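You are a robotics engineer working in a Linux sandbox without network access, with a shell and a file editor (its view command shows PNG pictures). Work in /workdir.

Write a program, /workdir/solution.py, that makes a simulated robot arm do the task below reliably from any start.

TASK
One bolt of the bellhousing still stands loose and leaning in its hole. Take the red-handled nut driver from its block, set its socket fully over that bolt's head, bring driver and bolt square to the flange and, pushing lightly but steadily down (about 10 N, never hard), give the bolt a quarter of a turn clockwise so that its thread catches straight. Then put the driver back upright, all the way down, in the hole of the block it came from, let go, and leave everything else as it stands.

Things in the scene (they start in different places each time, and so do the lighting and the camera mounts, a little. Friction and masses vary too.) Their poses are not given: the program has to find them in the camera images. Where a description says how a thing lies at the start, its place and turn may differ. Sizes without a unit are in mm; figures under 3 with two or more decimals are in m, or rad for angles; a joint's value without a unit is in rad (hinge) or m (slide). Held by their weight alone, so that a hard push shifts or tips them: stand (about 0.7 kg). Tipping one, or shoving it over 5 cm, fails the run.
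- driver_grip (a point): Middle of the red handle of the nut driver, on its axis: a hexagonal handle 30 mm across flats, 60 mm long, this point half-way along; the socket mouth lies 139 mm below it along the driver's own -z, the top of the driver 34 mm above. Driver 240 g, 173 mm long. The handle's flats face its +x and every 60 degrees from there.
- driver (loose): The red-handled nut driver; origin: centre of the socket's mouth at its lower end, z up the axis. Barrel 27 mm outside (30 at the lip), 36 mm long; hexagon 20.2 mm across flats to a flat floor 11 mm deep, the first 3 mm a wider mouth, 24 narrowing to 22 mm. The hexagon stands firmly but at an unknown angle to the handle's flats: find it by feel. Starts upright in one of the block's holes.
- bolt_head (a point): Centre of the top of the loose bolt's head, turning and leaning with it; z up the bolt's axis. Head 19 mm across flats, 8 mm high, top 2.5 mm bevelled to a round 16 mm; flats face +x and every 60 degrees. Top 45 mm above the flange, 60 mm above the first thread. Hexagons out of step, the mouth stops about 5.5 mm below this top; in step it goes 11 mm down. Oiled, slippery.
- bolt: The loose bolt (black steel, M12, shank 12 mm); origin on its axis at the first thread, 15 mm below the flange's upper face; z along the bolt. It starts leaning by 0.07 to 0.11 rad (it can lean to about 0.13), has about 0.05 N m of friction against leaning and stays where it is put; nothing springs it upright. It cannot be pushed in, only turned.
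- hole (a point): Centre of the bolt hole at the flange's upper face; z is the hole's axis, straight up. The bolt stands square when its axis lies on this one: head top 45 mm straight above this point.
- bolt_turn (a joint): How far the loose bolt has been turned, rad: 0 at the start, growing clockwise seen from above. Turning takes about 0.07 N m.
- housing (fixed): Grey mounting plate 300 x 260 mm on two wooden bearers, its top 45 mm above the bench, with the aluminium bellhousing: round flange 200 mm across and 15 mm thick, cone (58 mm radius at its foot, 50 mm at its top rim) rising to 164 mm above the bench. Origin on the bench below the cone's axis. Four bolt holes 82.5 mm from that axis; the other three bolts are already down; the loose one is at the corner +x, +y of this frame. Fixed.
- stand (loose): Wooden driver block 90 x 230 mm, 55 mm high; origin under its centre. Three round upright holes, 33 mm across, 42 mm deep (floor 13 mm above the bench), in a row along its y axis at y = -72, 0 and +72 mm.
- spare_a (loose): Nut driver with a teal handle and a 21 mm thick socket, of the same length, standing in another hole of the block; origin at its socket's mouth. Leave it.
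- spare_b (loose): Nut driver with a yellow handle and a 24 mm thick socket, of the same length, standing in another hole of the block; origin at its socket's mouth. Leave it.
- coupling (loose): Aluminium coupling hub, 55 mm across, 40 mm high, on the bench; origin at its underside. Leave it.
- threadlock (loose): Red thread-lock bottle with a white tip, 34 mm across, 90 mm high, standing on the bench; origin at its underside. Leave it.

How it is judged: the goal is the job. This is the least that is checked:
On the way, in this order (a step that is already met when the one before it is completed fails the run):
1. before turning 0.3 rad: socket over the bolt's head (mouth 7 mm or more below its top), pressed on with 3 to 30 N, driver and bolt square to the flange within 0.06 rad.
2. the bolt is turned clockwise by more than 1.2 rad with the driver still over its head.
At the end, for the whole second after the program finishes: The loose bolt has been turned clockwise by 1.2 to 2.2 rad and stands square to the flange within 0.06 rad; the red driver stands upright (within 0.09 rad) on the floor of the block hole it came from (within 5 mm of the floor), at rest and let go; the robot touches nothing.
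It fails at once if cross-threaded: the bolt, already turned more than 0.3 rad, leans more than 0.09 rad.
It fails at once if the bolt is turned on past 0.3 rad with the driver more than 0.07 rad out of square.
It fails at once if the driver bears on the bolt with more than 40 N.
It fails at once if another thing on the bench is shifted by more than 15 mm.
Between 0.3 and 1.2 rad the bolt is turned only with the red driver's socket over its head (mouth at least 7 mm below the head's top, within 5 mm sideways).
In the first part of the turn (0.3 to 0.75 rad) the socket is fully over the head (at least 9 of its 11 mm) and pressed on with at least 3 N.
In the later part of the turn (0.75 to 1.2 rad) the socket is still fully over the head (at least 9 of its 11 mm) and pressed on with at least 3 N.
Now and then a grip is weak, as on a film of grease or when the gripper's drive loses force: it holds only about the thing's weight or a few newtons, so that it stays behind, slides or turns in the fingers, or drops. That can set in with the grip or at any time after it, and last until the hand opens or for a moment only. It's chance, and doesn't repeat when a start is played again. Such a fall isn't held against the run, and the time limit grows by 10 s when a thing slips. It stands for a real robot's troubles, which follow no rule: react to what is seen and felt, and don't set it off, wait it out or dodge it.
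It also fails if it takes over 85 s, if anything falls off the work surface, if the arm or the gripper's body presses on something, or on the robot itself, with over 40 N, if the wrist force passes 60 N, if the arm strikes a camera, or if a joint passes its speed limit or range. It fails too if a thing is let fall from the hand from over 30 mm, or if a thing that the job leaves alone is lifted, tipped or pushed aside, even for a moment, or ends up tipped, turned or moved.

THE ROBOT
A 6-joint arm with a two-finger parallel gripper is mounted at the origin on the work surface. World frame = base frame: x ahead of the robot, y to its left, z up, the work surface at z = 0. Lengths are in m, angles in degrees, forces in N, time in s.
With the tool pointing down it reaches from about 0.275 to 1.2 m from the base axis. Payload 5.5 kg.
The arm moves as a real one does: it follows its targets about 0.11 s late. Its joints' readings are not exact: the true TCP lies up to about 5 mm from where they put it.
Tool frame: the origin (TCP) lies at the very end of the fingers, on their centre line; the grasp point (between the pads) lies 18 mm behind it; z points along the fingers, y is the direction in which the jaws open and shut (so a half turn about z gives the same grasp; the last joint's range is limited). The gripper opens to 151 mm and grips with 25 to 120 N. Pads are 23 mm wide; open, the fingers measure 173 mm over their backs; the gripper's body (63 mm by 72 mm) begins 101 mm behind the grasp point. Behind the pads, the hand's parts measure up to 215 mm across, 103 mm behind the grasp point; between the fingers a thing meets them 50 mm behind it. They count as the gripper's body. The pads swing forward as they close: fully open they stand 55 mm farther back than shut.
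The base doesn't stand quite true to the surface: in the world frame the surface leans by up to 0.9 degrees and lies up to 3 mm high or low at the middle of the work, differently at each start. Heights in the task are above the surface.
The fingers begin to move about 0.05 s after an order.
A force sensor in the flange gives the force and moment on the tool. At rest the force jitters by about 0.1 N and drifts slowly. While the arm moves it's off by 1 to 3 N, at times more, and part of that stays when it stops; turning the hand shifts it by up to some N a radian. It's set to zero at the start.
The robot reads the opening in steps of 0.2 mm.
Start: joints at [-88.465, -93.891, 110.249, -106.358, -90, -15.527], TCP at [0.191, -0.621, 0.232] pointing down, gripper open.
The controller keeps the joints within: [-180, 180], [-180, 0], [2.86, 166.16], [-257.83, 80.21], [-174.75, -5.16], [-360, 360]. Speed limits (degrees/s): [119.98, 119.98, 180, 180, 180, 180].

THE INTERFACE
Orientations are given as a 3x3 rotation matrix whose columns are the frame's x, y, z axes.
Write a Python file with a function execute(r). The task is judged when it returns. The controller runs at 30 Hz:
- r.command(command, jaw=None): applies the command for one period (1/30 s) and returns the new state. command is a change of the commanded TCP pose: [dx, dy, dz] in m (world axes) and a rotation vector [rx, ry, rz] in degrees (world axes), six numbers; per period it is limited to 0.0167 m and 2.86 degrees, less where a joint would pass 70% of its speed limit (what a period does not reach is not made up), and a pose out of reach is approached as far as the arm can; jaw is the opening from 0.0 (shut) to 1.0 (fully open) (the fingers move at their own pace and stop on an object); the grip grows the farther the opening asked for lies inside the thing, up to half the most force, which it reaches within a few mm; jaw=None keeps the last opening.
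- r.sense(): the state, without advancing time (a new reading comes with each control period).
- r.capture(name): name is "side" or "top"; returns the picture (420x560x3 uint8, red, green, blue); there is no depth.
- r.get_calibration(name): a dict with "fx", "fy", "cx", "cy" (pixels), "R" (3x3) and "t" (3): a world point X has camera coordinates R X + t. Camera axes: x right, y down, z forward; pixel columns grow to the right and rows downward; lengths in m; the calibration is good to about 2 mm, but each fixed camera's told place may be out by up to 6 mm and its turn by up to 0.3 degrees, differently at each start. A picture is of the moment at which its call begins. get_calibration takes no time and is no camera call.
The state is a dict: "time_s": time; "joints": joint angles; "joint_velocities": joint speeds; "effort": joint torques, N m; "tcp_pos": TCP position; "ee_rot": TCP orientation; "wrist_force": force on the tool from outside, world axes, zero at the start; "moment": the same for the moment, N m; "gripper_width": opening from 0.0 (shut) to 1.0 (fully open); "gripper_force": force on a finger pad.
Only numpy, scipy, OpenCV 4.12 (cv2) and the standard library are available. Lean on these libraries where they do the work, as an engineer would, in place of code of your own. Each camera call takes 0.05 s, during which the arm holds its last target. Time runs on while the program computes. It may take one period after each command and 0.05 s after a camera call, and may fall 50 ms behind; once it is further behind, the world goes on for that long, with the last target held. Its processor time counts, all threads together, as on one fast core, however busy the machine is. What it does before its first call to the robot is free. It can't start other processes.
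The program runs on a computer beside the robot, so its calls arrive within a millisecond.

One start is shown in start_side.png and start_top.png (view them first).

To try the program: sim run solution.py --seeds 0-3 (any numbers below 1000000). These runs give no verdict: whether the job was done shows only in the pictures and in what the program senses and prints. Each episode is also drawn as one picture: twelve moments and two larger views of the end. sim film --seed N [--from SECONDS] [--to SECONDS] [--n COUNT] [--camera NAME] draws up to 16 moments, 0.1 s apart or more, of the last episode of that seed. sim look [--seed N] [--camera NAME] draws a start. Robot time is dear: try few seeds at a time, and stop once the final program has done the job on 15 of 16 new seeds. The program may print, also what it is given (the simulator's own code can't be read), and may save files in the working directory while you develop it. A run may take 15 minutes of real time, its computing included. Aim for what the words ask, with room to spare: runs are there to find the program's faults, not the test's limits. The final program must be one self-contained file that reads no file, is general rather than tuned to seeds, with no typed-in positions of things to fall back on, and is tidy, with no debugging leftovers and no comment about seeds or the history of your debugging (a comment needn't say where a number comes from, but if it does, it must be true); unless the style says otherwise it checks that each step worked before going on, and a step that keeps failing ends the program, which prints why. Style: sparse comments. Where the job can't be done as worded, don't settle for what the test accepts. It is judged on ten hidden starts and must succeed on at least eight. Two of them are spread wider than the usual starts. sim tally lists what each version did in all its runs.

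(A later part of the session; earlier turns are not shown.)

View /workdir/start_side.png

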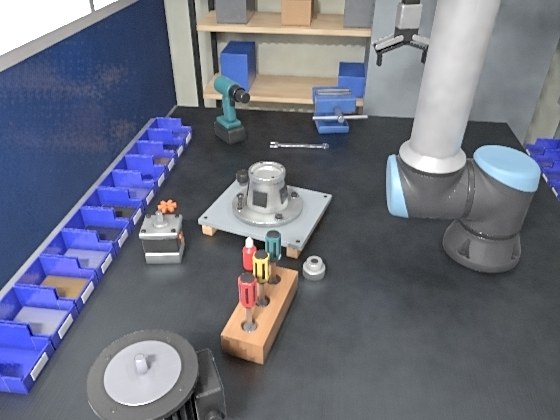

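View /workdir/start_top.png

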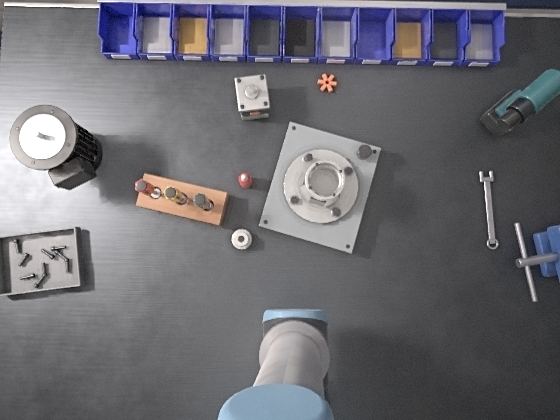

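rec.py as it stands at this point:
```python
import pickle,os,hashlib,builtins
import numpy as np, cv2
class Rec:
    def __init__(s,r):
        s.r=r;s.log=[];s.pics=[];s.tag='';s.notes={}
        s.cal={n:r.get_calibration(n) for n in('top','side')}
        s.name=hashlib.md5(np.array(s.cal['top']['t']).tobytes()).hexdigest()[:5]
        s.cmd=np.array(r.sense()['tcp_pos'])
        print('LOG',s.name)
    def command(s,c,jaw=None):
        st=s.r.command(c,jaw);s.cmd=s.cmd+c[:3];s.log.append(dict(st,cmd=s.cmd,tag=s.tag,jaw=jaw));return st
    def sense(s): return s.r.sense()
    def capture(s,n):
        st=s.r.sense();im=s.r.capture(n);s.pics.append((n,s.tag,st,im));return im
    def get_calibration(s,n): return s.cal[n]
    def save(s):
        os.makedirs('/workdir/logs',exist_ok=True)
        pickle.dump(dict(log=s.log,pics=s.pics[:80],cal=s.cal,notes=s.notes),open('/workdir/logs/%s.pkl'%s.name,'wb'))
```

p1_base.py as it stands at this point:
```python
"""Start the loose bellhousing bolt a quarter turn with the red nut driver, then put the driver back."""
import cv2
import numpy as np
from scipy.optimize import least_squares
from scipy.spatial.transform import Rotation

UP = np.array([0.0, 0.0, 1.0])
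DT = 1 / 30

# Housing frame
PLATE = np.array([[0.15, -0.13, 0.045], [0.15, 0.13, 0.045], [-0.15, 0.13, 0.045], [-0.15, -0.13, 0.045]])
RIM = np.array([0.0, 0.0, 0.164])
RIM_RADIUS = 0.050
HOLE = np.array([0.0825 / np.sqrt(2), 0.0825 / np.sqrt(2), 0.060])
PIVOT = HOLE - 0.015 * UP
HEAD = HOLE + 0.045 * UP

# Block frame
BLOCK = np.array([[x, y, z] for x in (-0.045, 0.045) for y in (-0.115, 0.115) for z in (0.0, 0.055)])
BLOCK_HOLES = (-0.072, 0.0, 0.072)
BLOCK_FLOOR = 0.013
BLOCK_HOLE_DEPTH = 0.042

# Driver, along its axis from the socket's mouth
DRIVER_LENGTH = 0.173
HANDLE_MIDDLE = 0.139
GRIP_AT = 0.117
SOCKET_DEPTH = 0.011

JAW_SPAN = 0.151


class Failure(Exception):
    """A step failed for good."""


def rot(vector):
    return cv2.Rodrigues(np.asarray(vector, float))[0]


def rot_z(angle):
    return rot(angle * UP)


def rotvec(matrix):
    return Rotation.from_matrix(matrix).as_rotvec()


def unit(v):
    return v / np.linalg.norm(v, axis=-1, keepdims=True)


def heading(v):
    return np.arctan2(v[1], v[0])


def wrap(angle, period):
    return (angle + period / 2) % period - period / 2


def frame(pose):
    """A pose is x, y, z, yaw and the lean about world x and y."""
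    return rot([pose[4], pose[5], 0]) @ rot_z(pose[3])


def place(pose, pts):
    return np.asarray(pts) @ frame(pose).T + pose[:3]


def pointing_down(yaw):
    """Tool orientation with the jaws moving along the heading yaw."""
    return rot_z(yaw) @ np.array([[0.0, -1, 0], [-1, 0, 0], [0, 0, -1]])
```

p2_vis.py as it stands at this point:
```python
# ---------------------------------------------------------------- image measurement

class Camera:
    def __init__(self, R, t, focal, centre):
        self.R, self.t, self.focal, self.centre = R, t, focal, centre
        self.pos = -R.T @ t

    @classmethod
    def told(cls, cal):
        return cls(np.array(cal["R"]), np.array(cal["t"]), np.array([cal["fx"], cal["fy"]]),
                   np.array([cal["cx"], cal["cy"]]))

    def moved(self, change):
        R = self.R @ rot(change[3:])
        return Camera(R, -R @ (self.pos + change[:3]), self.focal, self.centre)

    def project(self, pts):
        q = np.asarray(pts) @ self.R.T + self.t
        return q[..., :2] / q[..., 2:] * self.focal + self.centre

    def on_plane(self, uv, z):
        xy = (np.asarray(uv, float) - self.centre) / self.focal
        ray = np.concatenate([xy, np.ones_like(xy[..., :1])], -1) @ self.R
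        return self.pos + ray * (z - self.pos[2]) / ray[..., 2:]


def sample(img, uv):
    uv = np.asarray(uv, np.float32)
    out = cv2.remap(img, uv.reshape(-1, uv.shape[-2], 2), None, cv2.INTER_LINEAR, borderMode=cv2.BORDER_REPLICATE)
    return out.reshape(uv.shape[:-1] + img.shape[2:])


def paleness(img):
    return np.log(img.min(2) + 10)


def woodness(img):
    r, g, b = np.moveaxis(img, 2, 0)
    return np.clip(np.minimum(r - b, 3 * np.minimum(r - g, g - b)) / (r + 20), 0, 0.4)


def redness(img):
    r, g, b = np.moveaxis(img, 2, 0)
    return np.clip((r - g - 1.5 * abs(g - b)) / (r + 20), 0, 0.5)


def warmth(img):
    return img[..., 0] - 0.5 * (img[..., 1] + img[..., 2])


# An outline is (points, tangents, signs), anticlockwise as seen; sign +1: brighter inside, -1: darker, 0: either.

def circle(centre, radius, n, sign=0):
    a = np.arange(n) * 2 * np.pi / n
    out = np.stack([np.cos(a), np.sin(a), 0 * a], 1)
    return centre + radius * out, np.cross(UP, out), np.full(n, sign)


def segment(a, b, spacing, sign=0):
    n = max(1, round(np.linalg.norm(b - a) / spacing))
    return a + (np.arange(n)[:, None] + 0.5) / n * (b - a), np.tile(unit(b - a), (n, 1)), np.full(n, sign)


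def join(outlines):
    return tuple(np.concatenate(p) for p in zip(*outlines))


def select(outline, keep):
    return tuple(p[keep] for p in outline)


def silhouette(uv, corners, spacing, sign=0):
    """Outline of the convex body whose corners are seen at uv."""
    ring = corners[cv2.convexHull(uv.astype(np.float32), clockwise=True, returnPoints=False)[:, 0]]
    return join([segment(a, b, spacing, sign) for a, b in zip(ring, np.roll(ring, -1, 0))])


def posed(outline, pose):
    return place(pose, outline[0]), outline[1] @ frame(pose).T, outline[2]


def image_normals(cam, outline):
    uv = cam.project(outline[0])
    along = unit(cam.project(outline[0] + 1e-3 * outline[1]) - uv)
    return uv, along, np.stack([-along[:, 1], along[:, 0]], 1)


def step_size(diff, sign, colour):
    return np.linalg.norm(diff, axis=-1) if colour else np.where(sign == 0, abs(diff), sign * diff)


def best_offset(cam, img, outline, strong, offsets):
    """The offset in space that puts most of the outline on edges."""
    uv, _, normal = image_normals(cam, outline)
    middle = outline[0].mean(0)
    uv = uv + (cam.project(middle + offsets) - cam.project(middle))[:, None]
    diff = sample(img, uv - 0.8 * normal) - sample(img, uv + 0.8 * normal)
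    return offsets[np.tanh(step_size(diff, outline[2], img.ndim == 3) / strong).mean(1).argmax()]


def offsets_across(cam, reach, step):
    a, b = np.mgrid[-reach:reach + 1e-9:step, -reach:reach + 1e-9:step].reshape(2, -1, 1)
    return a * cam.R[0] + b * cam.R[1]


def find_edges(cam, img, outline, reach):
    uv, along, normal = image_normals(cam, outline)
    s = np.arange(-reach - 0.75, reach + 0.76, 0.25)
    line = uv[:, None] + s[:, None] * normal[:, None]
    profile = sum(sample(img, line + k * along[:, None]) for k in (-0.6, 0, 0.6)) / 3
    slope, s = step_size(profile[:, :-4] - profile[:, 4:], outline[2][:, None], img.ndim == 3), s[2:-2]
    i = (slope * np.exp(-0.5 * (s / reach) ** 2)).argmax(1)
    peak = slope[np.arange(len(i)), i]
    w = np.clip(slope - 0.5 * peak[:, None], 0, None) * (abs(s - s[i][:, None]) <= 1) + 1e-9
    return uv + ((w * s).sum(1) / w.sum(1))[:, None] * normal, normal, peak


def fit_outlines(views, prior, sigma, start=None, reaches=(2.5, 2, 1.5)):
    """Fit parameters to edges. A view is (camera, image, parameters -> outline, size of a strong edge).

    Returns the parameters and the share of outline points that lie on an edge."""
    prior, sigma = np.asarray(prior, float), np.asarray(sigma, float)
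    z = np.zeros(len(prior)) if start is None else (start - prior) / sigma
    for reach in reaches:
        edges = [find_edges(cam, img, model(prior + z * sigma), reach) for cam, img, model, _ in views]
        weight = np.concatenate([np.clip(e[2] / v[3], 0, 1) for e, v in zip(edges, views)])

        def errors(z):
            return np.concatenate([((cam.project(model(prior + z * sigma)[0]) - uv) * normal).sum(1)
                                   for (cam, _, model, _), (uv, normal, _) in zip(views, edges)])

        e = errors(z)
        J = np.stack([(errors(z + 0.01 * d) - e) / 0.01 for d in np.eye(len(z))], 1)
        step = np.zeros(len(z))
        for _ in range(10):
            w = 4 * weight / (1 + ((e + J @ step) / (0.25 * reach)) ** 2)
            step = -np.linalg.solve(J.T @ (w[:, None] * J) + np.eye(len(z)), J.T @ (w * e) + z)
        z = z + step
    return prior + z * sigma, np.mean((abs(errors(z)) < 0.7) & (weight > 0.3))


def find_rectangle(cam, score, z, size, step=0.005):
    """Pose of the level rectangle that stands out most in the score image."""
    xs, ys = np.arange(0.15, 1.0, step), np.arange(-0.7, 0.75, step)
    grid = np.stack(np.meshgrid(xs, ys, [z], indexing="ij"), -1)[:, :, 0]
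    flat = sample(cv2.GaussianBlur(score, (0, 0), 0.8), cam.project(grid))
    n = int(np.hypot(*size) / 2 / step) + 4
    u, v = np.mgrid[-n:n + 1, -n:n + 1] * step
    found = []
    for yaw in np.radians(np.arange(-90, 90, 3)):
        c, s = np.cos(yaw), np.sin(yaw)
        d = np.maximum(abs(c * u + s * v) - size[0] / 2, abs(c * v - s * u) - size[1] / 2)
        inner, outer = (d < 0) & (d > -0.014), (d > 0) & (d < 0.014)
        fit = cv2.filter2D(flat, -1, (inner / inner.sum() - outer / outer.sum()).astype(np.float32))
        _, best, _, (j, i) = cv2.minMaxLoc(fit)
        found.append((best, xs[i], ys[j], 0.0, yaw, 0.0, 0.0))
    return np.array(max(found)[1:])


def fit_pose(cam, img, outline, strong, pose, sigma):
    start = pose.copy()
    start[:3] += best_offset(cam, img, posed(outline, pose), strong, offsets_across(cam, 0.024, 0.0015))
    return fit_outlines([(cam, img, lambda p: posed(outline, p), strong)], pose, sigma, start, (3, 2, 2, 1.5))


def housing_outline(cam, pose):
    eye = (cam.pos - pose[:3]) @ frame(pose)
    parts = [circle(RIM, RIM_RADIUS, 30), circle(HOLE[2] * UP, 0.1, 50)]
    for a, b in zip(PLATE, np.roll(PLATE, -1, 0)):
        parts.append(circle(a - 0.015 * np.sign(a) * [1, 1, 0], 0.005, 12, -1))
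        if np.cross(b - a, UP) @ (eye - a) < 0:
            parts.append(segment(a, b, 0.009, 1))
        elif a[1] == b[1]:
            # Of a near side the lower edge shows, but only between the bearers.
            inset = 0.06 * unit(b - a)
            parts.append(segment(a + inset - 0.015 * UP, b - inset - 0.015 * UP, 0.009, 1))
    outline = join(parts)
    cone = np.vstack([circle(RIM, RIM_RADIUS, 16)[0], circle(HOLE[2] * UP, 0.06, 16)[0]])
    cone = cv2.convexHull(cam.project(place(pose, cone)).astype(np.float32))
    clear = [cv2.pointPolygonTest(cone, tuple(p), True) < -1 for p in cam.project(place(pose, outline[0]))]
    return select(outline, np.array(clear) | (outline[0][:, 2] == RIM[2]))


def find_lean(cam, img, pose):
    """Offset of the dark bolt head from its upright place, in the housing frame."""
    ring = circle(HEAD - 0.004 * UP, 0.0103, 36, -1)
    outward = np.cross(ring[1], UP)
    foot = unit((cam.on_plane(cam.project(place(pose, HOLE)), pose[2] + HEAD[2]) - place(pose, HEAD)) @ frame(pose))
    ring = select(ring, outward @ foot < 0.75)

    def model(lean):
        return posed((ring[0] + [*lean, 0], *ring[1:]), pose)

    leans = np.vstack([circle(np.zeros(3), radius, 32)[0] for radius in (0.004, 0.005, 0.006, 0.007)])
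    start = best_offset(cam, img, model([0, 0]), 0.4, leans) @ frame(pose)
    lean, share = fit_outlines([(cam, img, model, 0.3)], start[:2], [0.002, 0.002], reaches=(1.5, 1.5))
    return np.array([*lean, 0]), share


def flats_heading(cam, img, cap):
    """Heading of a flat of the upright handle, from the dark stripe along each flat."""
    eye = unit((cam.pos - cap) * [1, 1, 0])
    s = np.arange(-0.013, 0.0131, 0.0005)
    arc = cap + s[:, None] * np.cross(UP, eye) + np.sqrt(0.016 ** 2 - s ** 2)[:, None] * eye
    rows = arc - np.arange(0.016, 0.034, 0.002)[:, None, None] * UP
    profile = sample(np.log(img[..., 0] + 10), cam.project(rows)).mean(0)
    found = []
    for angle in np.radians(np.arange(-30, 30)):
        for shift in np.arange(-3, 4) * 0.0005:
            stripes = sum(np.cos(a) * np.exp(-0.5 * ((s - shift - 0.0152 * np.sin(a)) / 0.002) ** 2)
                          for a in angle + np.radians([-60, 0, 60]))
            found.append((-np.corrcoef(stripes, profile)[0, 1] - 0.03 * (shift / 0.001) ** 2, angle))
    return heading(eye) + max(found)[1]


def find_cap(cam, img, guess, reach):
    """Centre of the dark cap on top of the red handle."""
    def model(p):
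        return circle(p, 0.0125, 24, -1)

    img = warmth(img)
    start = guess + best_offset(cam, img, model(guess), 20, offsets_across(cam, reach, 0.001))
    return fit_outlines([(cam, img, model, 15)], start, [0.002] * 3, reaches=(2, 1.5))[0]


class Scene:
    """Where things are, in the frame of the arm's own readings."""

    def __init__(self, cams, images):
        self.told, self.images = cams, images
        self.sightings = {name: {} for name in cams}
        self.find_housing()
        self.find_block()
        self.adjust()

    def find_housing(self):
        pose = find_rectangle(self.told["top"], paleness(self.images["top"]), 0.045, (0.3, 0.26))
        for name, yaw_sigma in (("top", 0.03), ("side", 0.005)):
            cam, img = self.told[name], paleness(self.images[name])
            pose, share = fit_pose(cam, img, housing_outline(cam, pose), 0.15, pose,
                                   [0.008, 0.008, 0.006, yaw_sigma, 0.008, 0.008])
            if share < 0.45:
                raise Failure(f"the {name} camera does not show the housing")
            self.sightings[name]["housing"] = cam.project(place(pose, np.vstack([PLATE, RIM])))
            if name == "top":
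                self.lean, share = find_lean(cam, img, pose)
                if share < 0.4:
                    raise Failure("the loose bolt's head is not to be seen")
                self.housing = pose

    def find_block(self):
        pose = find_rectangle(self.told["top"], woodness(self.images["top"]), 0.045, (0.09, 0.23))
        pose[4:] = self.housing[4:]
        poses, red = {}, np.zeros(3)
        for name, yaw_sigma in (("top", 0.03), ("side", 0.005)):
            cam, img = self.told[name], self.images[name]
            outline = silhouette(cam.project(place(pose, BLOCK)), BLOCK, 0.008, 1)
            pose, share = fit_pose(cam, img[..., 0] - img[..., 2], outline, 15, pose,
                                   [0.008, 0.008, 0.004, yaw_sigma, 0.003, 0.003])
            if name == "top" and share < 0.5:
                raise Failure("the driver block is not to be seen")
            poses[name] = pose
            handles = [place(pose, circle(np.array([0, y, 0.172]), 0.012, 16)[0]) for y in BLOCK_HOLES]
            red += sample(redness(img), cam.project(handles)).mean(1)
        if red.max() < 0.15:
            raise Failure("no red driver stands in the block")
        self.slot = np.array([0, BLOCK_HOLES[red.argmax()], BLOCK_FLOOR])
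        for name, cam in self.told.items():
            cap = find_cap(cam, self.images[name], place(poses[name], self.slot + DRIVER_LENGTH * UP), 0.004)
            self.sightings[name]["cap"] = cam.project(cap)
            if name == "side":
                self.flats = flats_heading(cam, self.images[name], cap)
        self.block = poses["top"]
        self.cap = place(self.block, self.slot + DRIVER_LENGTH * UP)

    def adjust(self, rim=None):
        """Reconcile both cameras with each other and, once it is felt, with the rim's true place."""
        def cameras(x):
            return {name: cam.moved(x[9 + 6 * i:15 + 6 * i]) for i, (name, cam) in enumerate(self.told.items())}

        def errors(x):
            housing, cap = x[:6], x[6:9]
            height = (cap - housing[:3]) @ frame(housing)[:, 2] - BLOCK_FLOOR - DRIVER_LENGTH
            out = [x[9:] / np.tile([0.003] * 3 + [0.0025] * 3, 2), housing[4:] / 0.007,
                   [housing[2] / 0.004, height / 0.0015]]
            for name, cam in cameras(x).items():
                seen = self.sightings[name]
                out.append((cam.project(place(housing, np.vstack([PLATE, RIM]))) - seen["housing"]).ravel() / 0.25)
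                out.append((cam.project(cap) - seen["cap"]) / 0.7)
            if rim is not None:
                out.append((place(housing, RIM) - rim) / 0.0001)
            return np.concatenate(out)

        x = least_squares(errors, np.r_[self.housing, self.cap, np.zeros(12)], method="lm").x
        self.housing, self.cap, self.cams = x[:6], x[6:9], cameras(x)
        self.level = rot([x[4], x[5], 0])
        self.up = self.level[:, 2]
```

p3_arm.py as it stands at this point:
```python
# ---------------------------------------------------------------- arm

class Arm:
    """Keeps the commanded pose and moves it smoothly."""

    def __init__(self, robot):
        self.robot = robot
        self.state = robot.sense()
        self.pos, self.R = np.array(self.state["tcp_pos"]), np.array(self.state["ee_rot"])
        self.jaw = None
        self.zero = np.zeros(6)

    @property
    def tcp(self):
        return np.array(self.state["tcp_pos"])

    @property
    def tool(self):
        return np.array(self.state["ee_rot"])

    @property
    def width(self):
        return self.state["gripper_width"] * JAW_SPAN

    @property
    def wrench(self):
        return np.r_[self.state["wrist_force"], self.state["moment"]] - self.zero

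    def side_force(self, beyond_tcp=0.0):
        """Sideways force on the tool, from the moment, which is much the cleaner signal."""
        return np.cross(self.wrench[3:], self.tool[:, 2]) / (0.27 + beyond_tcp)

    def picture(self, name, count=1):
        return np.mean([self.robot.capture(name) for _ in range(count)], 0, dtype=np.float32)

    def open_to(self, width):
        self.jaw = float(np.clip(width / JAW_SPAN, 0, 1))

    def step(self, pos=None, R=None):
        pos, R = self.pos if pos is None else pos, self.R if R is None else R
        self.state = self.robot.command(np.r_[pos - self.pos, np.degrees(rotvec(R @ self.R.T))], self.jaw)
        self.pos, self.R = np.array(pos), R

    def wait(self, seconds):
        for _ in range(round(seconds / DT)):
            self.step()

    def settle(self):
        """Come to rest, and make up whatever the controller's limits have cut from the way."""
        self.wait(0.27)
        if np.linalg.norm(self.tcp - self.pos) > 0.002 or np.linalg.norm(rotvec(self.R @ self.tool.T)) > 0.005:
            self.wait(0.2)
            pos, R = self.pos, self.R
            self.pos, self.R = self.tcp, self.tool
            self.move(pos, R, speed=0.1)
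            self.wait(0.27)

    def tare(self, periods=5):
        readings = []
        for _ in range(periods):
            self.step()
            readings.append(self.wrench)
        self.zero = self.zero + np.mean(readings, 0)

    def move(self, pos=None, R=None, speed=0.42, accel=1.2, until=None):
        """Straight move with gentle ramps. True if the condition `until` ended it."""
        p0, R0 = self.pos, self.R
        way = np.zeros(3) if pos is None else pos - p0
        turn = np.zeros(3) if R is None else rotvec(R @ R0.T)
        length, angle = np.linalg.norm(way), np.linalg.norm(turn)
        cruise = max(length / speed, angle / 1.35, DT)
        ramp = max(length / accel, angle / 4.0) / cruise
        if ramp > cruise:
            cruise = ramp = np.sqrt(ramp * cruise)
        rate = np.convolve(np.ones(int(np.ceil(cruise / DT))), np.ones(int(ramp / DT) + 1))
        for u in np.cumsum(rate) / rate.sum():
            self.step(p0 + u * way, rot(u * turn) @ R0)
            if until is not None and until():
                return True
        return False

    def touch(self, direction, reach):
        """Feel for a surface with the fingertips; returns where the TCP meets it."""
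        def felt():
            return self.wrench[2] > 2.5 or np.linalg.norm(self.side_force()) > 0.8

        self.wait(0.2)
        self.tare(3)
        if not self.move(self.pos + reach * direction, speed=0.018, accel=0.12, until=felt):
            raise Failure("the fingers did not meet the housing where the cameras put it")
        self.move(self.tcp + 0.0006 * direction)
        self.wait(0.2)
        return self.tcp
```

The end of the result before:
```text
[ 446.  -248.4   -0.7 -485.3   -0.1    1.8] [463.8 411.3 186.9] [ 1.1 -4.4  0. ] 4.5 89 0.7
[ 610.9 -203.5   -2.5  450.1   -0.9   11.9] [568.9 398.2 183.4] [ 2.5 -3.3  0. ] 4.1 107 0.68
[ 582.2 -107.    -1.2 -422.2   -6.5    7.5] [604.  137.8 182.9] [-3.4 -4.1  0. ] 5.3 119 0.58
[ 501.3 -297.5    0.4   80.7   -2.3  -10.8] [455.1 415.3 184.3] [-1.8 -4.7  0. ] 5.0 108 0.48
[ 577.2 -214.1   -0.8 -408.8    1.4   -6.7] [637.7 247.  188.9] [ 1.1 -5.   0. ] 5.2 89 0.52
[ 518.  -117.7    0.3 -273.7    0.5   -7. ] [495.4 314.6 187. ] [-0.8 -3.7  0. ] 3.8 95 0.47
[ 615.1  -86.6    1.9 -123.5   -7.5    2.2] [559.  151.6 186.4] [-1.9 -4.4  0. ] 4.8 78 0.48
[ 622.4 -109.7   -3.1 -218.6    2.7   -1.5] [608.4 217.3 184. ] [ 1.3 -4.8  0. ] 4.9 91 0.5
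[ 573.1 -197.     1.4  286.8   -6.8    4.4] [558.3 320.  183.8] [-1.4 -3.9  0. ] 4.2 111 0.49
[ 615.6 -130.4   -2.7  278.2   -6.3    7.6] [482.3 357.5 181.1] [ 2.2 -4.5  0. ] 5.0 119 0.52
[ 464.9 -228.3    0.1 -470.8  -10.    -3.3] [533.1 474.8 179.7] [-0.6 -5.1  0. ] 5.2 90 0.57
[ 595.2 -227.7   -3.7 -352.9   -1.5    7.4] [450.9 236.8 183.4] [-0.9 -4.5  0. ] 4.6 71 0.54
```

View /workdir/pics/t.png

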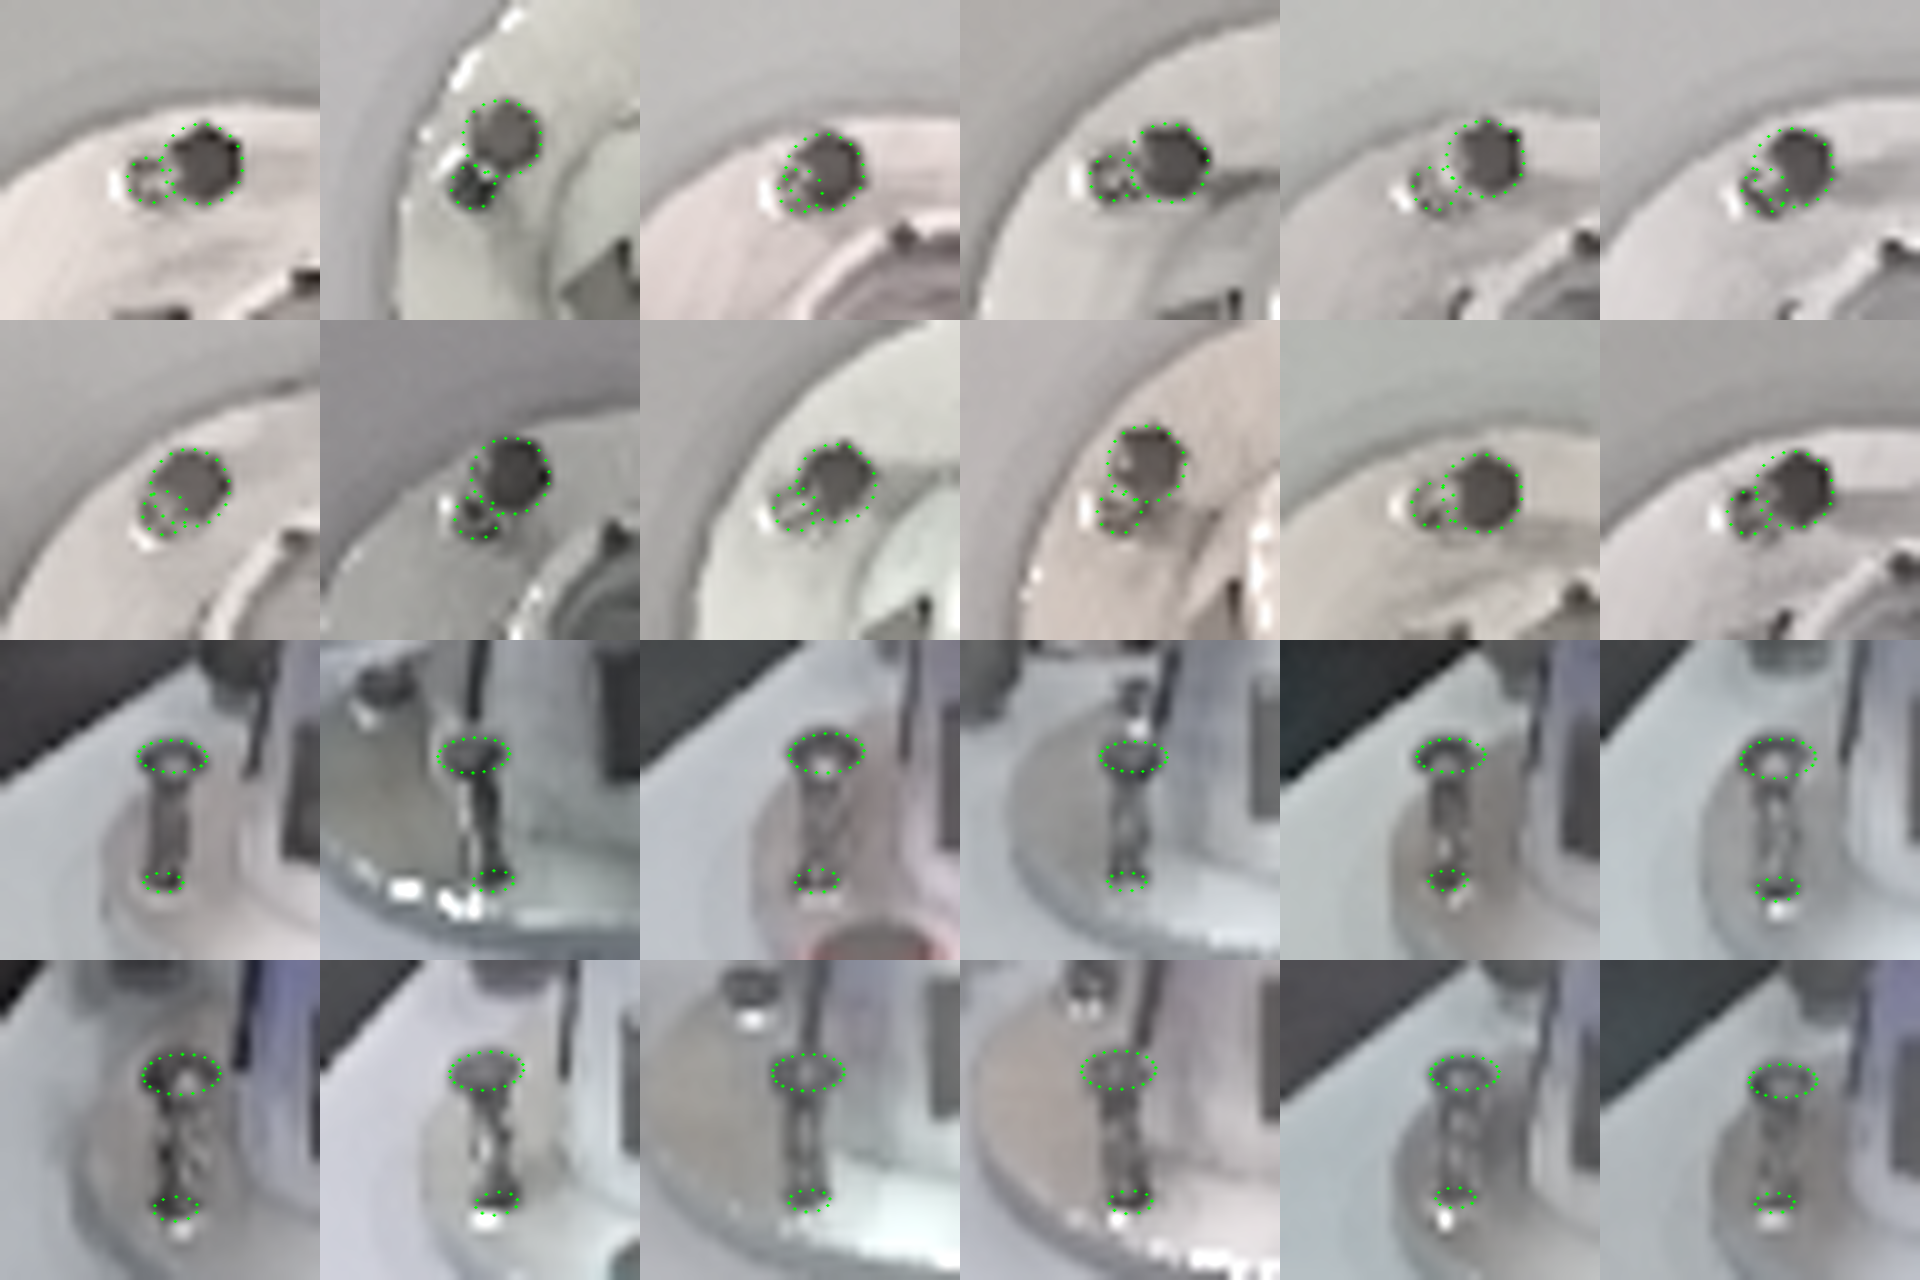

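```bash
cd /workdir; cat > ex2.py <<'E'
import sys; sys.path.insert(0,'/workdir')
exec(open('/workdir/core.py').read()); from rec import Rec
np.set_printoptions(suppress=True,linewidth=200,precision=2)
def execute(r):
    r=Rec(r)
    try: go(r)
    finally: r.save()
def go(r):
    arm=Arm(r)
    S=Scene({n:Camera.told(r.get_calibration(n)) for n in('top','side')},{n:arm.picture(n,2) for n in('top','side')})
    H=frame(S.housing);rim=place(S.housing,RIM);R=S.level@pointing_down(S.housing[3])
    arm.open_to(0)
    arm.move(np.r_[arm.pos[:2],.26]);arm.move(rim+H@[0,-.045,.06],R);arm.move(rim+H@[0,-.045,.012]);arm.settle()
    r.tag='z';p=arm.touch(-S.up,.03);z=(p-rim)@S.up;print('z',z*1e3,arm.wrench,arm.width);rim=rim+z*S.up
    for a,depth in((-90,.008),(-90,.014),(0,.008),(0,.014),(90,.008),(180,.008)):
        r.tag='a%d'%a
        d=H@rot_z(np.radians(a))[:,0]
        arm.move(arm.pos+S.up*((rim-arm.pos)@S.up+.012));arm.move(rim+d*.076+.012*S.up);arm.move(rim+d*.076-depth*S.up)
        p=arm.touch(-d,.03);print(a,(p-rim)@H*1e3,arm.wrench,np.cross(arm.wrench[:3],arm.wrench[3:])/(arm.wrench[:3]@arm.wrench[:3]))
        arm.move(arm.pos+d*.005)
    arm.move(arm.pos+.05*UP)
E
sim run ex2.py --seeds 0-1
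```

```text
seed 0: ran (20.86 s, 0.46 s of it while the program computed)
  peaks (forces smoothed over 0.04 s; joint_speed as a share of its limit): {'wrist_N': 23.23, 'joint_speed': 0.48}
  printed:
    LOG 4a14d
    z 1.3898146300794332 [-3.95  5.67 11.92  2.16  1.62 -0.03] 0.0
    -90 [  0.   -68.17  -7.92] [-2.73 -5.21 -2.27 -2.1   1.12  0.  ] [ 0.06  0.12 -0.35]
    -90 [  0.   -68.14 -13.92] [-2.56 -5.52 -1.97 -2.01  1.07  0.01] [ 0.05  0.1  -0.34]
    0 [61.33  0.06 -7.87] [ 7.46 -3.61 -5.86 -1.36 -2.96 -0.03] [-0.17  0.08 -0.26]
    0 [ 61.35   0.06 -13.86] [ 7.66 -3.64 -6.36 -1.39 -3.   -0.  ] [-0.17  0.08 -0.25]
    90 [-0.01 54.69 -8.02] [ 2.68  5.33  0.68  1.84 -0.94 -0.02] [ 0.01  0.04 -0.34]
    180 [-58.05  -0.05  -8.05] [-4.19  2.16  3.41  0.79  1.7  -0.01] [-0.17  0.08 -0.26]
seed 1: ran (21.19 s, 0.26 s of it while the program computed)
  peaks (forces smoothed over 0.04 s; joint_speed as a share of its limit): {'wrist_N': 33.69, 'joint_speed': 0.34}
  printed:
    LOG 7278f
    z 2.2801985895465786 [-7.66  5.47 13.85  2.1   3.   -0.05] 0.0
    -90 [ -0.08 -71.94  -7.86] [ 3.16 -6.14 -4.74 -2.47 -1.36 -0.  ] [-0.09  0.17 -0.28]
    -90 [ -0.08 -71.91 -13.86] [ 3.29 -6.24 -4.27 -2.38 -1.34  0.02] [-0.09  0.15 -0.28]
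    0 [58.21  0.07 -7.95] [ 4.96  2.34 -2.46  0.87 -1.82 -0.  ] [-0.12 -0.06 -0.31]
    0 [ 58.23   0.07 -13.95] [ 5.03  2.49 -2.13  0.86 -1.91  0.  ] [-0.11 -0.05 -0.33]
    90 [ 0.06 50.34 -8.14] [-4.23  6.85  5.22  2.68  1.56 -0.06] [-0.09  0.15 -0.27]
    180 [-61.31  -0.05  -8.07] [-6.16 -2.69  1.95 -1.01  2.34 -0.  ] [-0.09 -0.04 -0.35]
seed 0 drawn, picture: /workdir/pics/film_16_0.png
seed 1 drawn, picture: /workdir/pics/film_16_1.png
2 run
```

```bash
cd /workdir; python3 - <<'E'
import re
s=open('p1_base.py').read()
s=s[:s.index('def pointing_down')].rstrip()+'\n\n\n'
s=s.replace('''# Driver, along its axis from the socket's mouth
DRIVER_LENGTH = 0.173
HANDLE_MIDDLE = 0.139
GRIP_AT = 0.117
SOCKET_DEPTH = 0.011

JAW_SPAN = 0.151
''','''# Driver frame: origin in the middle of the handle, z up the axis, x through a flat
MOUTH = np.array([0.0, 0.0, -0.139])
CAP = np.array([0.0, 0.0, 0.034])
DRIVER_LENGTH = 0.173
DRIVER_WEIGHT = 2.35
SOCKET_DEPTH = 0.011
SOCKET_PLAY = np.radians(14)

# Hand frame: origin at the TCP, z from the fingertips to the wrist, x along the jaws' travel
TOOL_TO_HAND = np.array([[0.0, -1, 0], [-1, 0, 0], [0, 0, -1]])
JAW_SPAN = 0.151
TIP_HALF_SIZE = (0.0097, 0.0113)
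HANDLE_READING = 0.0286
GRIP = np.array([0.0, 0.0, 0.021, 0.0, 0.0, 0.0])

PRESS = 10.0
CARRY_HEIGHT = 0.215
''')
s=s.replace('''def rot(vector)''','''class Slipped(Exception):
    """The driver has moved in the fingers."""


class Dropped(Exception):
    """The driver has left the fingers."""


def rot(vector)''')
open('p1_base.py','w').write(s)

s=open('p2_vis.py').read()
s=s.replace('''class Scene:''','''def ring(radius, z, n=24, turn=0.0):
    return circle(np.zeros(3), radius, n)[0] @ rot_z(turn).T + z * UP


def driver_outlines(cam, origin, R, gripped):
    """The handle's and the steel parts' outlines, in the driver's frame."""
    def hull(corners, sign):
        return silhouette(cam.project(origin + corners @ R.T), corners, 0.003, sign)

    eye = unit((cam.pos - origin) @ R)
    handle = hull(np.vstack([ring(0.017, z, 6, np.pi / 6) for z in (-0.030, 0.030)]), 1)
    cap = circle(CAP, 0.0125, 24, -1)
    parts = [select(handle, handle[0][:, 2] < (-0.0299 if gripped else 0.0299)), select(cap, cap[0] @ (eye * [1, 1, 0]) > 0)]
    for k in range(6):
        normal = rot_z(k * np.pi / 3)[:, 0]
        behind_finger = gripped and (k % 3 == 0 or abs(eye[0]) > 0.65)
        if normal @ unit(eye * [1, 1, 0]) > 0.6 and not behind_finger:
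            across = 0.0022 * np.cross(UP, normal)
            corners = [0.0152 * normal + a * across + z * UP for a, z in ((1, -0.021), (1, 0.021), (-1, 0.021), (-1, -0.021))]
            parts += [segment(corners[i - 1], corners[i], 0.003, -1) for i in range(4)]
    shaft = hull(np.vstack([ring(0.006, -0.094), ring(0.006, -0.040)]), 0)
    barrel = hull(np.vstack([ring(0.015, MOUTH[2]), ring(0.0135, MOUTH[2] + 0.036)]), 0)
    return join(parts), join([select(shaft, abs(shaft[1][:, 2]) > 0.9), select(barrel, barrel[0][:, 2] < MOUTH[2] + 0.0359)])


def change_since(img, before):
    ratio = np.median((img[::4, ::4] + 5) / (before[::4, ::4] + 5), axis=(0, 1))
    return img - before * ratio.astype(np.float32)


def fit_grip(cam, empty, shots, prior, sigma, shift):
    """The driver's pose in the hand, from (picture, TCP, hand orientation) shots; the last shows the handle.

    `shift` is what is left of the camera's error: sideways offset and roll. Two shots at different yaws refine it."""
    def world(outline, tcp, hand):
        def model(x):
            pts, tangents, sign = posed(outline, x[:6])
            R = rot(x[7] * unit(cam.R[2] * [1, 1, 0])) @ hand
            return tcp + x[6] * cam.R[0] + pts @ R.T, tangents @ R.T, sign
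        return model

    prior = np.r_[prior, shift]
    start = prior.copy()
    img, tcp, hand = shots[-1]
    red = redness(img)
    body = np.vstack([ring(0.009, z, 6) for z in np.arange(-0.03, 0.031, 0.005)])
    ends = np.vstack([ring(0.004, z, 6) for z in (-0.05, -0.046, 0.046, 0.05)])
    slides = np.arange(-0.05, 0.03, 0.002)
    inside, outside = (sample(red, cam.project(tcp + (place(prior, pts) + slides[:, None, None] * UP) @ hand.T)).mean(1)
                       for pts in (body, ends))
    if inside.max() < 0.06:
        return None
    start[2] += slides[(inside - 0.5 * outside).argmax()]

    views = []
    for img, tcp, hand in shots:
        handle, steel = driver_outlines(cam, tcp + hand @ start[:3], hand @ frame(start), True)
        views.append((cam, change_since(img, empty), world(steel, tcp, hand), 25))
    views.append((cam, warmth(img), world(handle, tcp, hand), 20))
    tries = np.mgrid[-0.004:0.0041:0.001, -0.006:0.0061:0.001].reshape(2, -1, 1)
    offset = best_offset(cam, views[-1][1], views[-1][2](start), 30, tries[0] * cam.R[0] + tries[1] * hand[:, 2])
    start[2] += offset @ hand[:, 2]
    camera_sigma = [0.0015, 0.004] if len(shots) > 1 else [0.0004, 0.002]
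    x, share = fit_outlines(views, prior, np.r_[sigma, camera_sigma], start, (4, 3, 2, 1.5))
    return x[:6], x[6:], share


class Scene:''')
s=s.replace("place(poses[name], self.slot + DRIVER_LENGTH * UP), 0.004)","place(poses[name], self.slot + DRIVER_LENGTH * UP), 0.003)")
open('p2_vis.py','w').write(s)

s=open('p3_arm.py').read()
s=s.replace('''np.array(self.state["tcp_pos"]), np.array(self.state["ee_rot"])
''','''self.tcp, self.hand
''').replace('''    def tool(self):
        return np.array(self.state["ee_rot"])''','''    def hand(self):
        return np.array(self.state["ee_rot"]) @ TOOL_TO_HAND''').replace("np.cross(self.wrench[3:], self.tool[:, 2])","np.cross(self.hand[:, 2], self.wrench[3:])").replace('self.tool','self.hand')
s=s[:s.index('    def touch')]+'''    def touch(self, direction, reach, speed):
        """Feel for a fixed surface with the fingertips; returns where the TCP meets it."""
        def felt():
            return self.wrench[2] > 2.0 or np.linalg.norm(self.side_force()) > 0.8

        self.wait(0.2)
        self.tare(3)
        if not self.move(self.pos + reach * direction, speed=speed, accel=0.12, until=felt):
            raise Failure("the fingers did not meet the housing where the cameras put it")
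        self.step(self.tcp + 0.0004 * direction)
        self.wait(0.23)
        return self.tcp


'''
open('p3_arm.py','w').write(s)
E
cat > p4_job.py <<'E'
# ---------------------------------------------------------------- job

class Job:
    def __init__(self, robot):
        self.arm = Arm(robot)
        cams = {name: Camera.told(robot.get_calibration(name)) for name in ("top", "side")}
        self.scene = Scene(cams, {name: self.arm.picture(name, 3) for name in cams})
        self.grip = GRIP.copy()
        self.camera_shift = np.zeros(2)
        self.turned = 0.0

    def note(self, text):
        print(f"{self.arm.state['time_s']:5.1f} s  {text}")

    # -- the held driver

    def pose_for(self, mouth, yaw):
        """TCP and hand orientation that stand the held driver square, its mouth at `mouth`."""
        hand = self.scene.level @ rot_z(yaw) @ frame(self.grip).T
        return mouth - hand @ place(self.grip, MOUTH), hand

    def mouth(self):
        return self.arm.tcp + self.arm.hand @ place(self.grip, MOUTH)

    def yaw(self):
        return heading((self.scene.level.T @ self.arm.R @ frame(self.grip))[:, 0])

    def facing(self, point):
        """The yaw at which the side camera looks between the fingers."""
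        return wrap(heading(self.scene.cams["side"].pos - point) - np.pi / 2, np.pi)

    def lost(self):
        if self.arm.width < 0.02:
            raise Dropped()
        return False

    def shot(self):
        self.lost()
        return self.arm.picture("side", 2), self.arm.tcp, self.arm.hand

    def look_at_grip(self, shots, sigma):
        found = fit_grip(self.scene.cams["side"], self.scene.images["side"], shots, self.grip, sigma, self.camera_shift)
        self.lost()
        if found is None:
            raise Failure("the side camera does not show the driver in the hand")
        self.note(f"look {found[0]*1e3} {found[1]*1e3} {found[2]:.2f}")
        return found

    # -- steps

    def feel_housing(self):
        arm, scene = self.arm, self.scene
        axes, rim = frame(scene.housing), place(scene.housing, RIM)
        seen = rim
        x, y, up = axes.T
        arm.open_to(0)
        arm.move(np.r_[arm.pos[:2], max(arm.pos[2], 0.25)])
        for out, half in ((-y, TIP_HALF_SIZE[1]), (x, TIP_HALF_SIZE[0])):
            radius = RIM_RADIUS + half
            start = rim + (radius + 0.02) * out
            arm.move(start + 0.015 * up, axes)
            arm.move(start - 0.012 * up, accel=0.6)
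            rim = rim + ((arm.touch(-out, 0.04, 0.025) - rim) @ out - radius) * out
            arm.move(arm.pos + 0.005 * out)
            arm.move(arm.pos + 0.022 * up)
        arm.move(rim + 0.044 * x + 0.009 * up)
        rim = rim + ((arm.touch(-up, 0.02, 0.009) - rim) @ up) * up
        arm.move(arm.pos + 0.06 * up)
        self.note(f"housing felt {(rim - seen) * 1e3}")
        scene.adjust(rim)

    def close_on_handle(self):
        """Close until a pad meets the handle, centre the hand on it, then grip."""
        arm = self.arm
        arm.settle()
        arm.tare()
        jaws = arm.hand[:, 0]
        width, felt = arm.width, 0
        while felt < 2 and width > 0.028:
            width -= 0.0009
            arm.open_to(width)
            arm.step()
            push = arm.side_force(-0.018) @ jaws
            felt = felt + 1 if abs(push) > 0.1 else 0
        offset = np.sign(push) * max(0.0, (arm.width - HANDLE_READING) / 2)
        self.note(f"close {offset*1e3:.1f} push {push:.2f}")
        arm.move(arm.pos + offset * jaws, accel=0.3)
        arm.wait(0.1)
        while width > 0.02:
            width -= 0.002
            arm.open_to(width)
            arm.step()
        arm.open_to(0)
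        arm.wait(0.25)
        for _ in range(8):
            arm.step(arm.pos + 0.0001 * np.clip(arm.side_force(0.1), -3, 3))
        return abs(arm.width - HANDLE_READING) < 0.0012

    def pick(self):
        arm, scene = self.arm, self.scene
        self.grip = GRIP.copy()
        yaw = scene.block[3] + wrap(scene.flats - scene.block[3], np.pi / 3)
        tcp, hand = self.pose_for(scene.cap - DRIVER_LENGTH * scene.up, yaw)
        arm.open_to(0.058)
        arm.move(tcp + 0.085 * scene.up, hand)
        arm.move(tcp, speed=0.15, accel=0.6)
        if not self.close_on_handle():
            raise Failure("the fingers did not close on the handle's flats")
        self.home = arm.tcp, arm.hand
        self.home_yaw = yaw
        arm.move(arm.pos + 0.025 * scene.up, speed=0.06, accel=0.4)
        arm.settle()
        self.look_at_grip([self.shot()], [0.003, 0.003, 0.01, 0.01, 0.01, 0.003])
        arm.move(arm.pos + (CARRY_HEIGHT - 0.038) * scene.up, accel=0.8, until=self.lost)

    def bring_to_bolt(self):
        arm, scene = self.arm, self.scene
        head = place(scene.housing, HEAD + scene.lean)
        above = head + (CARRY_HEIGHT - HEAD[2]) * scene.up
        facing = self.facing(head)
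        shots = []
        for yaw, mouth in ((facing + np.pi / 2, above), (facing + 0.3, above - 0.03 * scene.up)):
            arm.move(*self.pose_for(mouth, yaw), until=self.lost)
            arm.settle()
            shots.append(self.shot())
        self.grip, self.camera_shift, _ = self.look_at_grip(shots, [0.0003, 0.005, 0.01, 0.01, 0.02, 0.003])
        self.home_mouth = self.home[0] + self.home[1] @ place(self.grip, MOUTH)
        self.spot, self.spin = head + 0.005 * scene.up, facing + 0.5
        arm.move(*self.pose_for(self.spot, self.spin), speed=0.2, accel=0.6, until=self.lost)
        arm.settle()
        arm.tare()

    def depth(self):
        return (place(self.scene.housing, HEAD) - self.mouth()) @ self.scene.up

    def bear(self, force, shift=0.0, turn=0.0):
        """One period of pressing the driver down, while it moves sideways and turns clockwise."""
        arm, up = self.arm, self.scene.up
        gain = 1.5e-5 if arm.wrench[2] > 1.5 else 3e-5
        self.spot = self.spot + shift + np.clip(gain * (arm.wrench[2] - force), -0.0003, 0.0006) * up
        self.spin -= turn
        tcp, hand = self.pose_for(self.spot, self.spin)
        # The arm gives under load; keep its measured place on the commanded line.
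        give = (arm.pos - arm.tcp) - ((arm.pos - arm.tcp) @ up) * up
        self.give = self.give + 0.15 * (np.clip(give, -0.0012, 0.0012) - self.give) if np.all(shift == 0) else self.give
        arm.step(tcp + self.give, hand)
        self.lost()
        if self.depth() > self.deepest:
            raise Slipped()

    def press(self, force):
        steady = 0
        for _ in range(150):
            self.bear(force)
            steady = steady + 1 if abs(self.arm.wrench[2] - force) < 1.5 else 0
            if steady >= 6:
                return
        raise Failure("the pressure on the bolt does not settle")

    def slide_to(self, target, force, speed=0.008):
        way = target - self.spot
        way -= (way @ self.scene.up) * self.scene.up
        n = int(np.linalg.norm(way) / speed / DT) + 1
        for _ in range(n):
            self.bear(force, way / n)

    def start_bolt(self):
        arm, scene = self.arm, self.scene
        self.give, self.deepest = np.zeros(3), 0.015
        self.press(7)
        self.note(f"landed {self.depth()*1e3:.1f} {arm.wrench}")
        self.slide_to(place(scene.housing, HEAD), 6)
        self.press(7)
        self.note(f"square {self.depth()*1e3:.1f} {arm.wrench}")
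        self.hook()
        start, d0 = self.spin, self.depth()
        while self.depth() < 0.0085 and start - self.spin < 1.3:
            self.bear(7, turn=0.013 if arm.wrench[2] > 4 and self.depth() < d0 + 0.0008 else 0.0)
            if self.depth() > d0 + 0.0008:
                self.press(7)
                d0 = self.depth()
        self.note(f"hex {np.degrees(start - self.spin):.1f}")
        self.press(PRESS)
        self.note(f"seated {self.depth()*1e3:.1f} {arm.wrench}")
        self.look_at_grip([self.shot()], [0.0003, 0.002, 0.01, 0.01, 0.02, 0.003])
        start = self.spin
        while start - self.spin < np.pi / 2 + 0.6 * SOCKET_PLAY:
            self.bear(PRESS, turn=0.016)
        self.press(PRESS)
        self.note(f"turned {self.depth()*1e3:.1f} {arm.wrench}")
        for _ in range(8):
            self.bear(3, turn=-0.01)
        arm.move(arm.pos + 0.02 * scene.up, speed=0.05, accel=0.3)

    def hook(self):
        pass

    def put_back(self):
        arm, scene = self.arm, self.scene
        self.note("back")
        arm.move(arm.pos + (CARRY_HEIGHT - HEAD[2] - 0.009) * scene.up, accel=0.8, until=self.lost)
        arm.move(*self.pose_for(self.home_mouth + (CARRY_HEIGHT - BLOCK_FLOOR) * scene.up, self.home_yaw), until=self.lost)
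        arm.move(*self.pose_for(self.home_mouth + 0.05 * scene.up, self.home_yaw), speed=0.25, accel=0.8, until=self.lost)
        arm.settle()
        arm.tare()
        self.note("insert")
        arm.move(arm.pos - 0.055 * scene.up, speed=0.02, accel=0.2, until=lambda: arm.wrench[2] > 3)
        self.note(f"down {(self.mouth() - self.home_mouth)*1e3} {arm.wrench}")
        arm.step(arm.tcp)
        arm.open_to(0.055)
        arm.wait(0.4)
        arm.move(arm.pos + 0.1 * scene.up, accel=0.8)
        arm.settle()

    def run(self):
        self.feel_housing()
        self.pick()
        self.bring_to_bolt()
        self.start_bolt()
        self.put_back()


def execute(r):
    try:
        Job(r).run()
    except Failure as why:
        print("Stopped:", why)
E
cat > run.py <<'E'
import sys; sys.path.insert(0,'/workdir')
exec(open('/workdir/solution.py').read()); from rec import Rec
np.set_printoptions(suppress=True,linewidth=200,precision=1)
_ex=execute
def hook(self):
    arm=self.arm;arm.robot.tag='probe';c=self.spot.copy();h=place(self.scene.housing,HEAD)
    for d in (np.array([1.,0,0]),np.array([0,1.,0])):
        e=[]
        for sg in(1,-1):
            for i in range(70):
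                self.bear(7,sg*d*.0003)
                if -sg*arm.side_force(.118)@d>3.2:break
            for i in range(6):self.bear(7,1e-9*d)
            e.append(self.mouth()-h);print('  lim',e[-1]*1e3,arm.side_force(.118),arm.wrench[:3])
            self.slide_to(h,7,.015)
        print('  TRUTH',(e[0]+e[1])@d/2*1e3,(e[0]-e[1])@d/2*1e3)
    self.press(7)
Job.hook=hook
_note=Job.note
def note(self,t): self.arm.robot.tag=t.split()[0];_note(self,t)
Job.note=note
def execute(r):
    r=Rec(r)
    try:_ex(r)
    finally:r.save()
E
cat > b.sh <<'E'
cat p1_base.py p2_vis.py p3_arm.py p4_job.py > solution.py
E
sh b.sh; sim run run.py --seeds 0-1
```

```text
seed 0: ran (49.28 s, 0.41 s of it while the program computed)
  peaks (forces smoothed over 0.04 s; joint_speed as a share of its limit): {'wrist_N': 23.79, 'joint_speed': 0.68}
  printed:
    LOG 4a14d
      9.5 s  housing felt [-1.8 -6.9  1.6]
     13.7 s  close -0.9 push -1.03
     15.5 s  look [  1.4  -3.2  20.2  -2.2 -14.1  -0.3] [ 0.  -0.2] 0.64
     20.4 s  look [-0.1  6.4 25.8  3.8 -3.  -1.6] [0.3 2.2] 0.75
     24.3 s  landed 6.3 [ 0.3 -0.5  6.1  0.  -0.2 -0. ]
     25.0 s  square 6.0 [ 0.4 -2.6  6.8 -1.  -0.2 -0. ]
      lim [11.   0.4 -6.3] [-4.3  0.   0. ] [-3.6 -0.4  7.8]
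      lim [ 0.4  0.1 -6.3] [ 3.5  0.3 -0. ] [3.1 0.2 9.1]
      TRUTH 5.710964379835093 5.320693124480913
      lim [ 0.2  9.3 -5.9] [-0.2 -5.1  0. ] [ 0.  -3.9  7.3]
      lim [  0.2 -12.   -5.6] [ 1.6  5.6 -0. ] [1.3 3.8 7.2]
      TRUTH -1.3411457254248749 10.613477474628457
     34.8 s  hex 34.3
     35.2 s  seated 11.3 [ 4.7 -1.7  9.3 -0.2  0.1 -0. ]
     35.2 s  look [  0.    6.4  25.8  -0.1 -26.2  -1.4] [0.2 2. ] 0.65
     39.1 s  turned 11.2 [  7.3 -13.5  10.   -0.   -0.    0.2]
     40.0 s  back
     43.9 s  insert
     46.6 s  down [-0.2 -0.1 -0.1] [-0.9 -0.1 11.8 -0.   0.6  0. ]
seed 1: ran (47.78 s, 0.44 s of it while the program computed)
  peaks (forces smoothed over 0.04 s; joint_speed as a share of its limit): {'wrist_N': 19.74, 'joint_speed': 0.6}
  printed:
    LOG 7278f
      9.9 s  housing felt [  3.2 -10.2   2.3]
     14.0 s  close 1.3 push 0.60
     15.7 s  look [ 0.9 -1.1 19.5 -4.7 -9.7  0.7] [-0.  -0.4] 0.45
     20.6 s  look [-0.   3.9 23.3  2.7 -4.9 -2.2] [-0.6  3.2] 0.71
     24.2 s  landed 5.6 [-0.3 -1.4  6.3 -0.8  0.3  0. ]
     24.9 s  square 5.4 [ 1.7 -1.8  7.1 -0.8 -0.7  0. ]
      lim [ 8.9  0.4 -9.6] [-5.8 -1.7  0.1] [-4.2 -1.4  0.1]
      lim [-10.5   0.3 -10.2] [ 5.7  1.4 -0.1] [4.9 0.9 5.7]
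      TRUTH -0.8068330606916252 9.686550419728324
      lim [ -0.3   9.1 -10.2] [ 0.5 -4.3  0. ] [ 0.5 -3.   5.7]
      lim [ -0.5 -11.5 -10.4] [-0.9  5.1  0. ] [-0.7  4.1  8.1]
      TRUTH -1.2232043751447264 10.281971854572136
     33.6 s  hex 0.0
     34.0 s  seated 10.5 [-1.2 -1.8  9.3 -0.8  0.6  0. ]
     34.0 s  look [ -0.    3.   22.6   3.3 -18.   -1.7] [-0.6  3.1] 0.57
     37.9 s  turned 10.5 [-8.6 -0.4 10.2  0.5  0.  -0. ]
     38.7 s  back
     42.4 s  insert
     45.1 s  down [-0.2 -0.1 -0.2] [-1.3  0.1 10.5  0.   0.5 -0. ]
seed 0 drawn, picture: /workdir/pics/film_18_0.png
seed 1 drawn, picture: /workdir/pics/film_18_1.png
2 run
```

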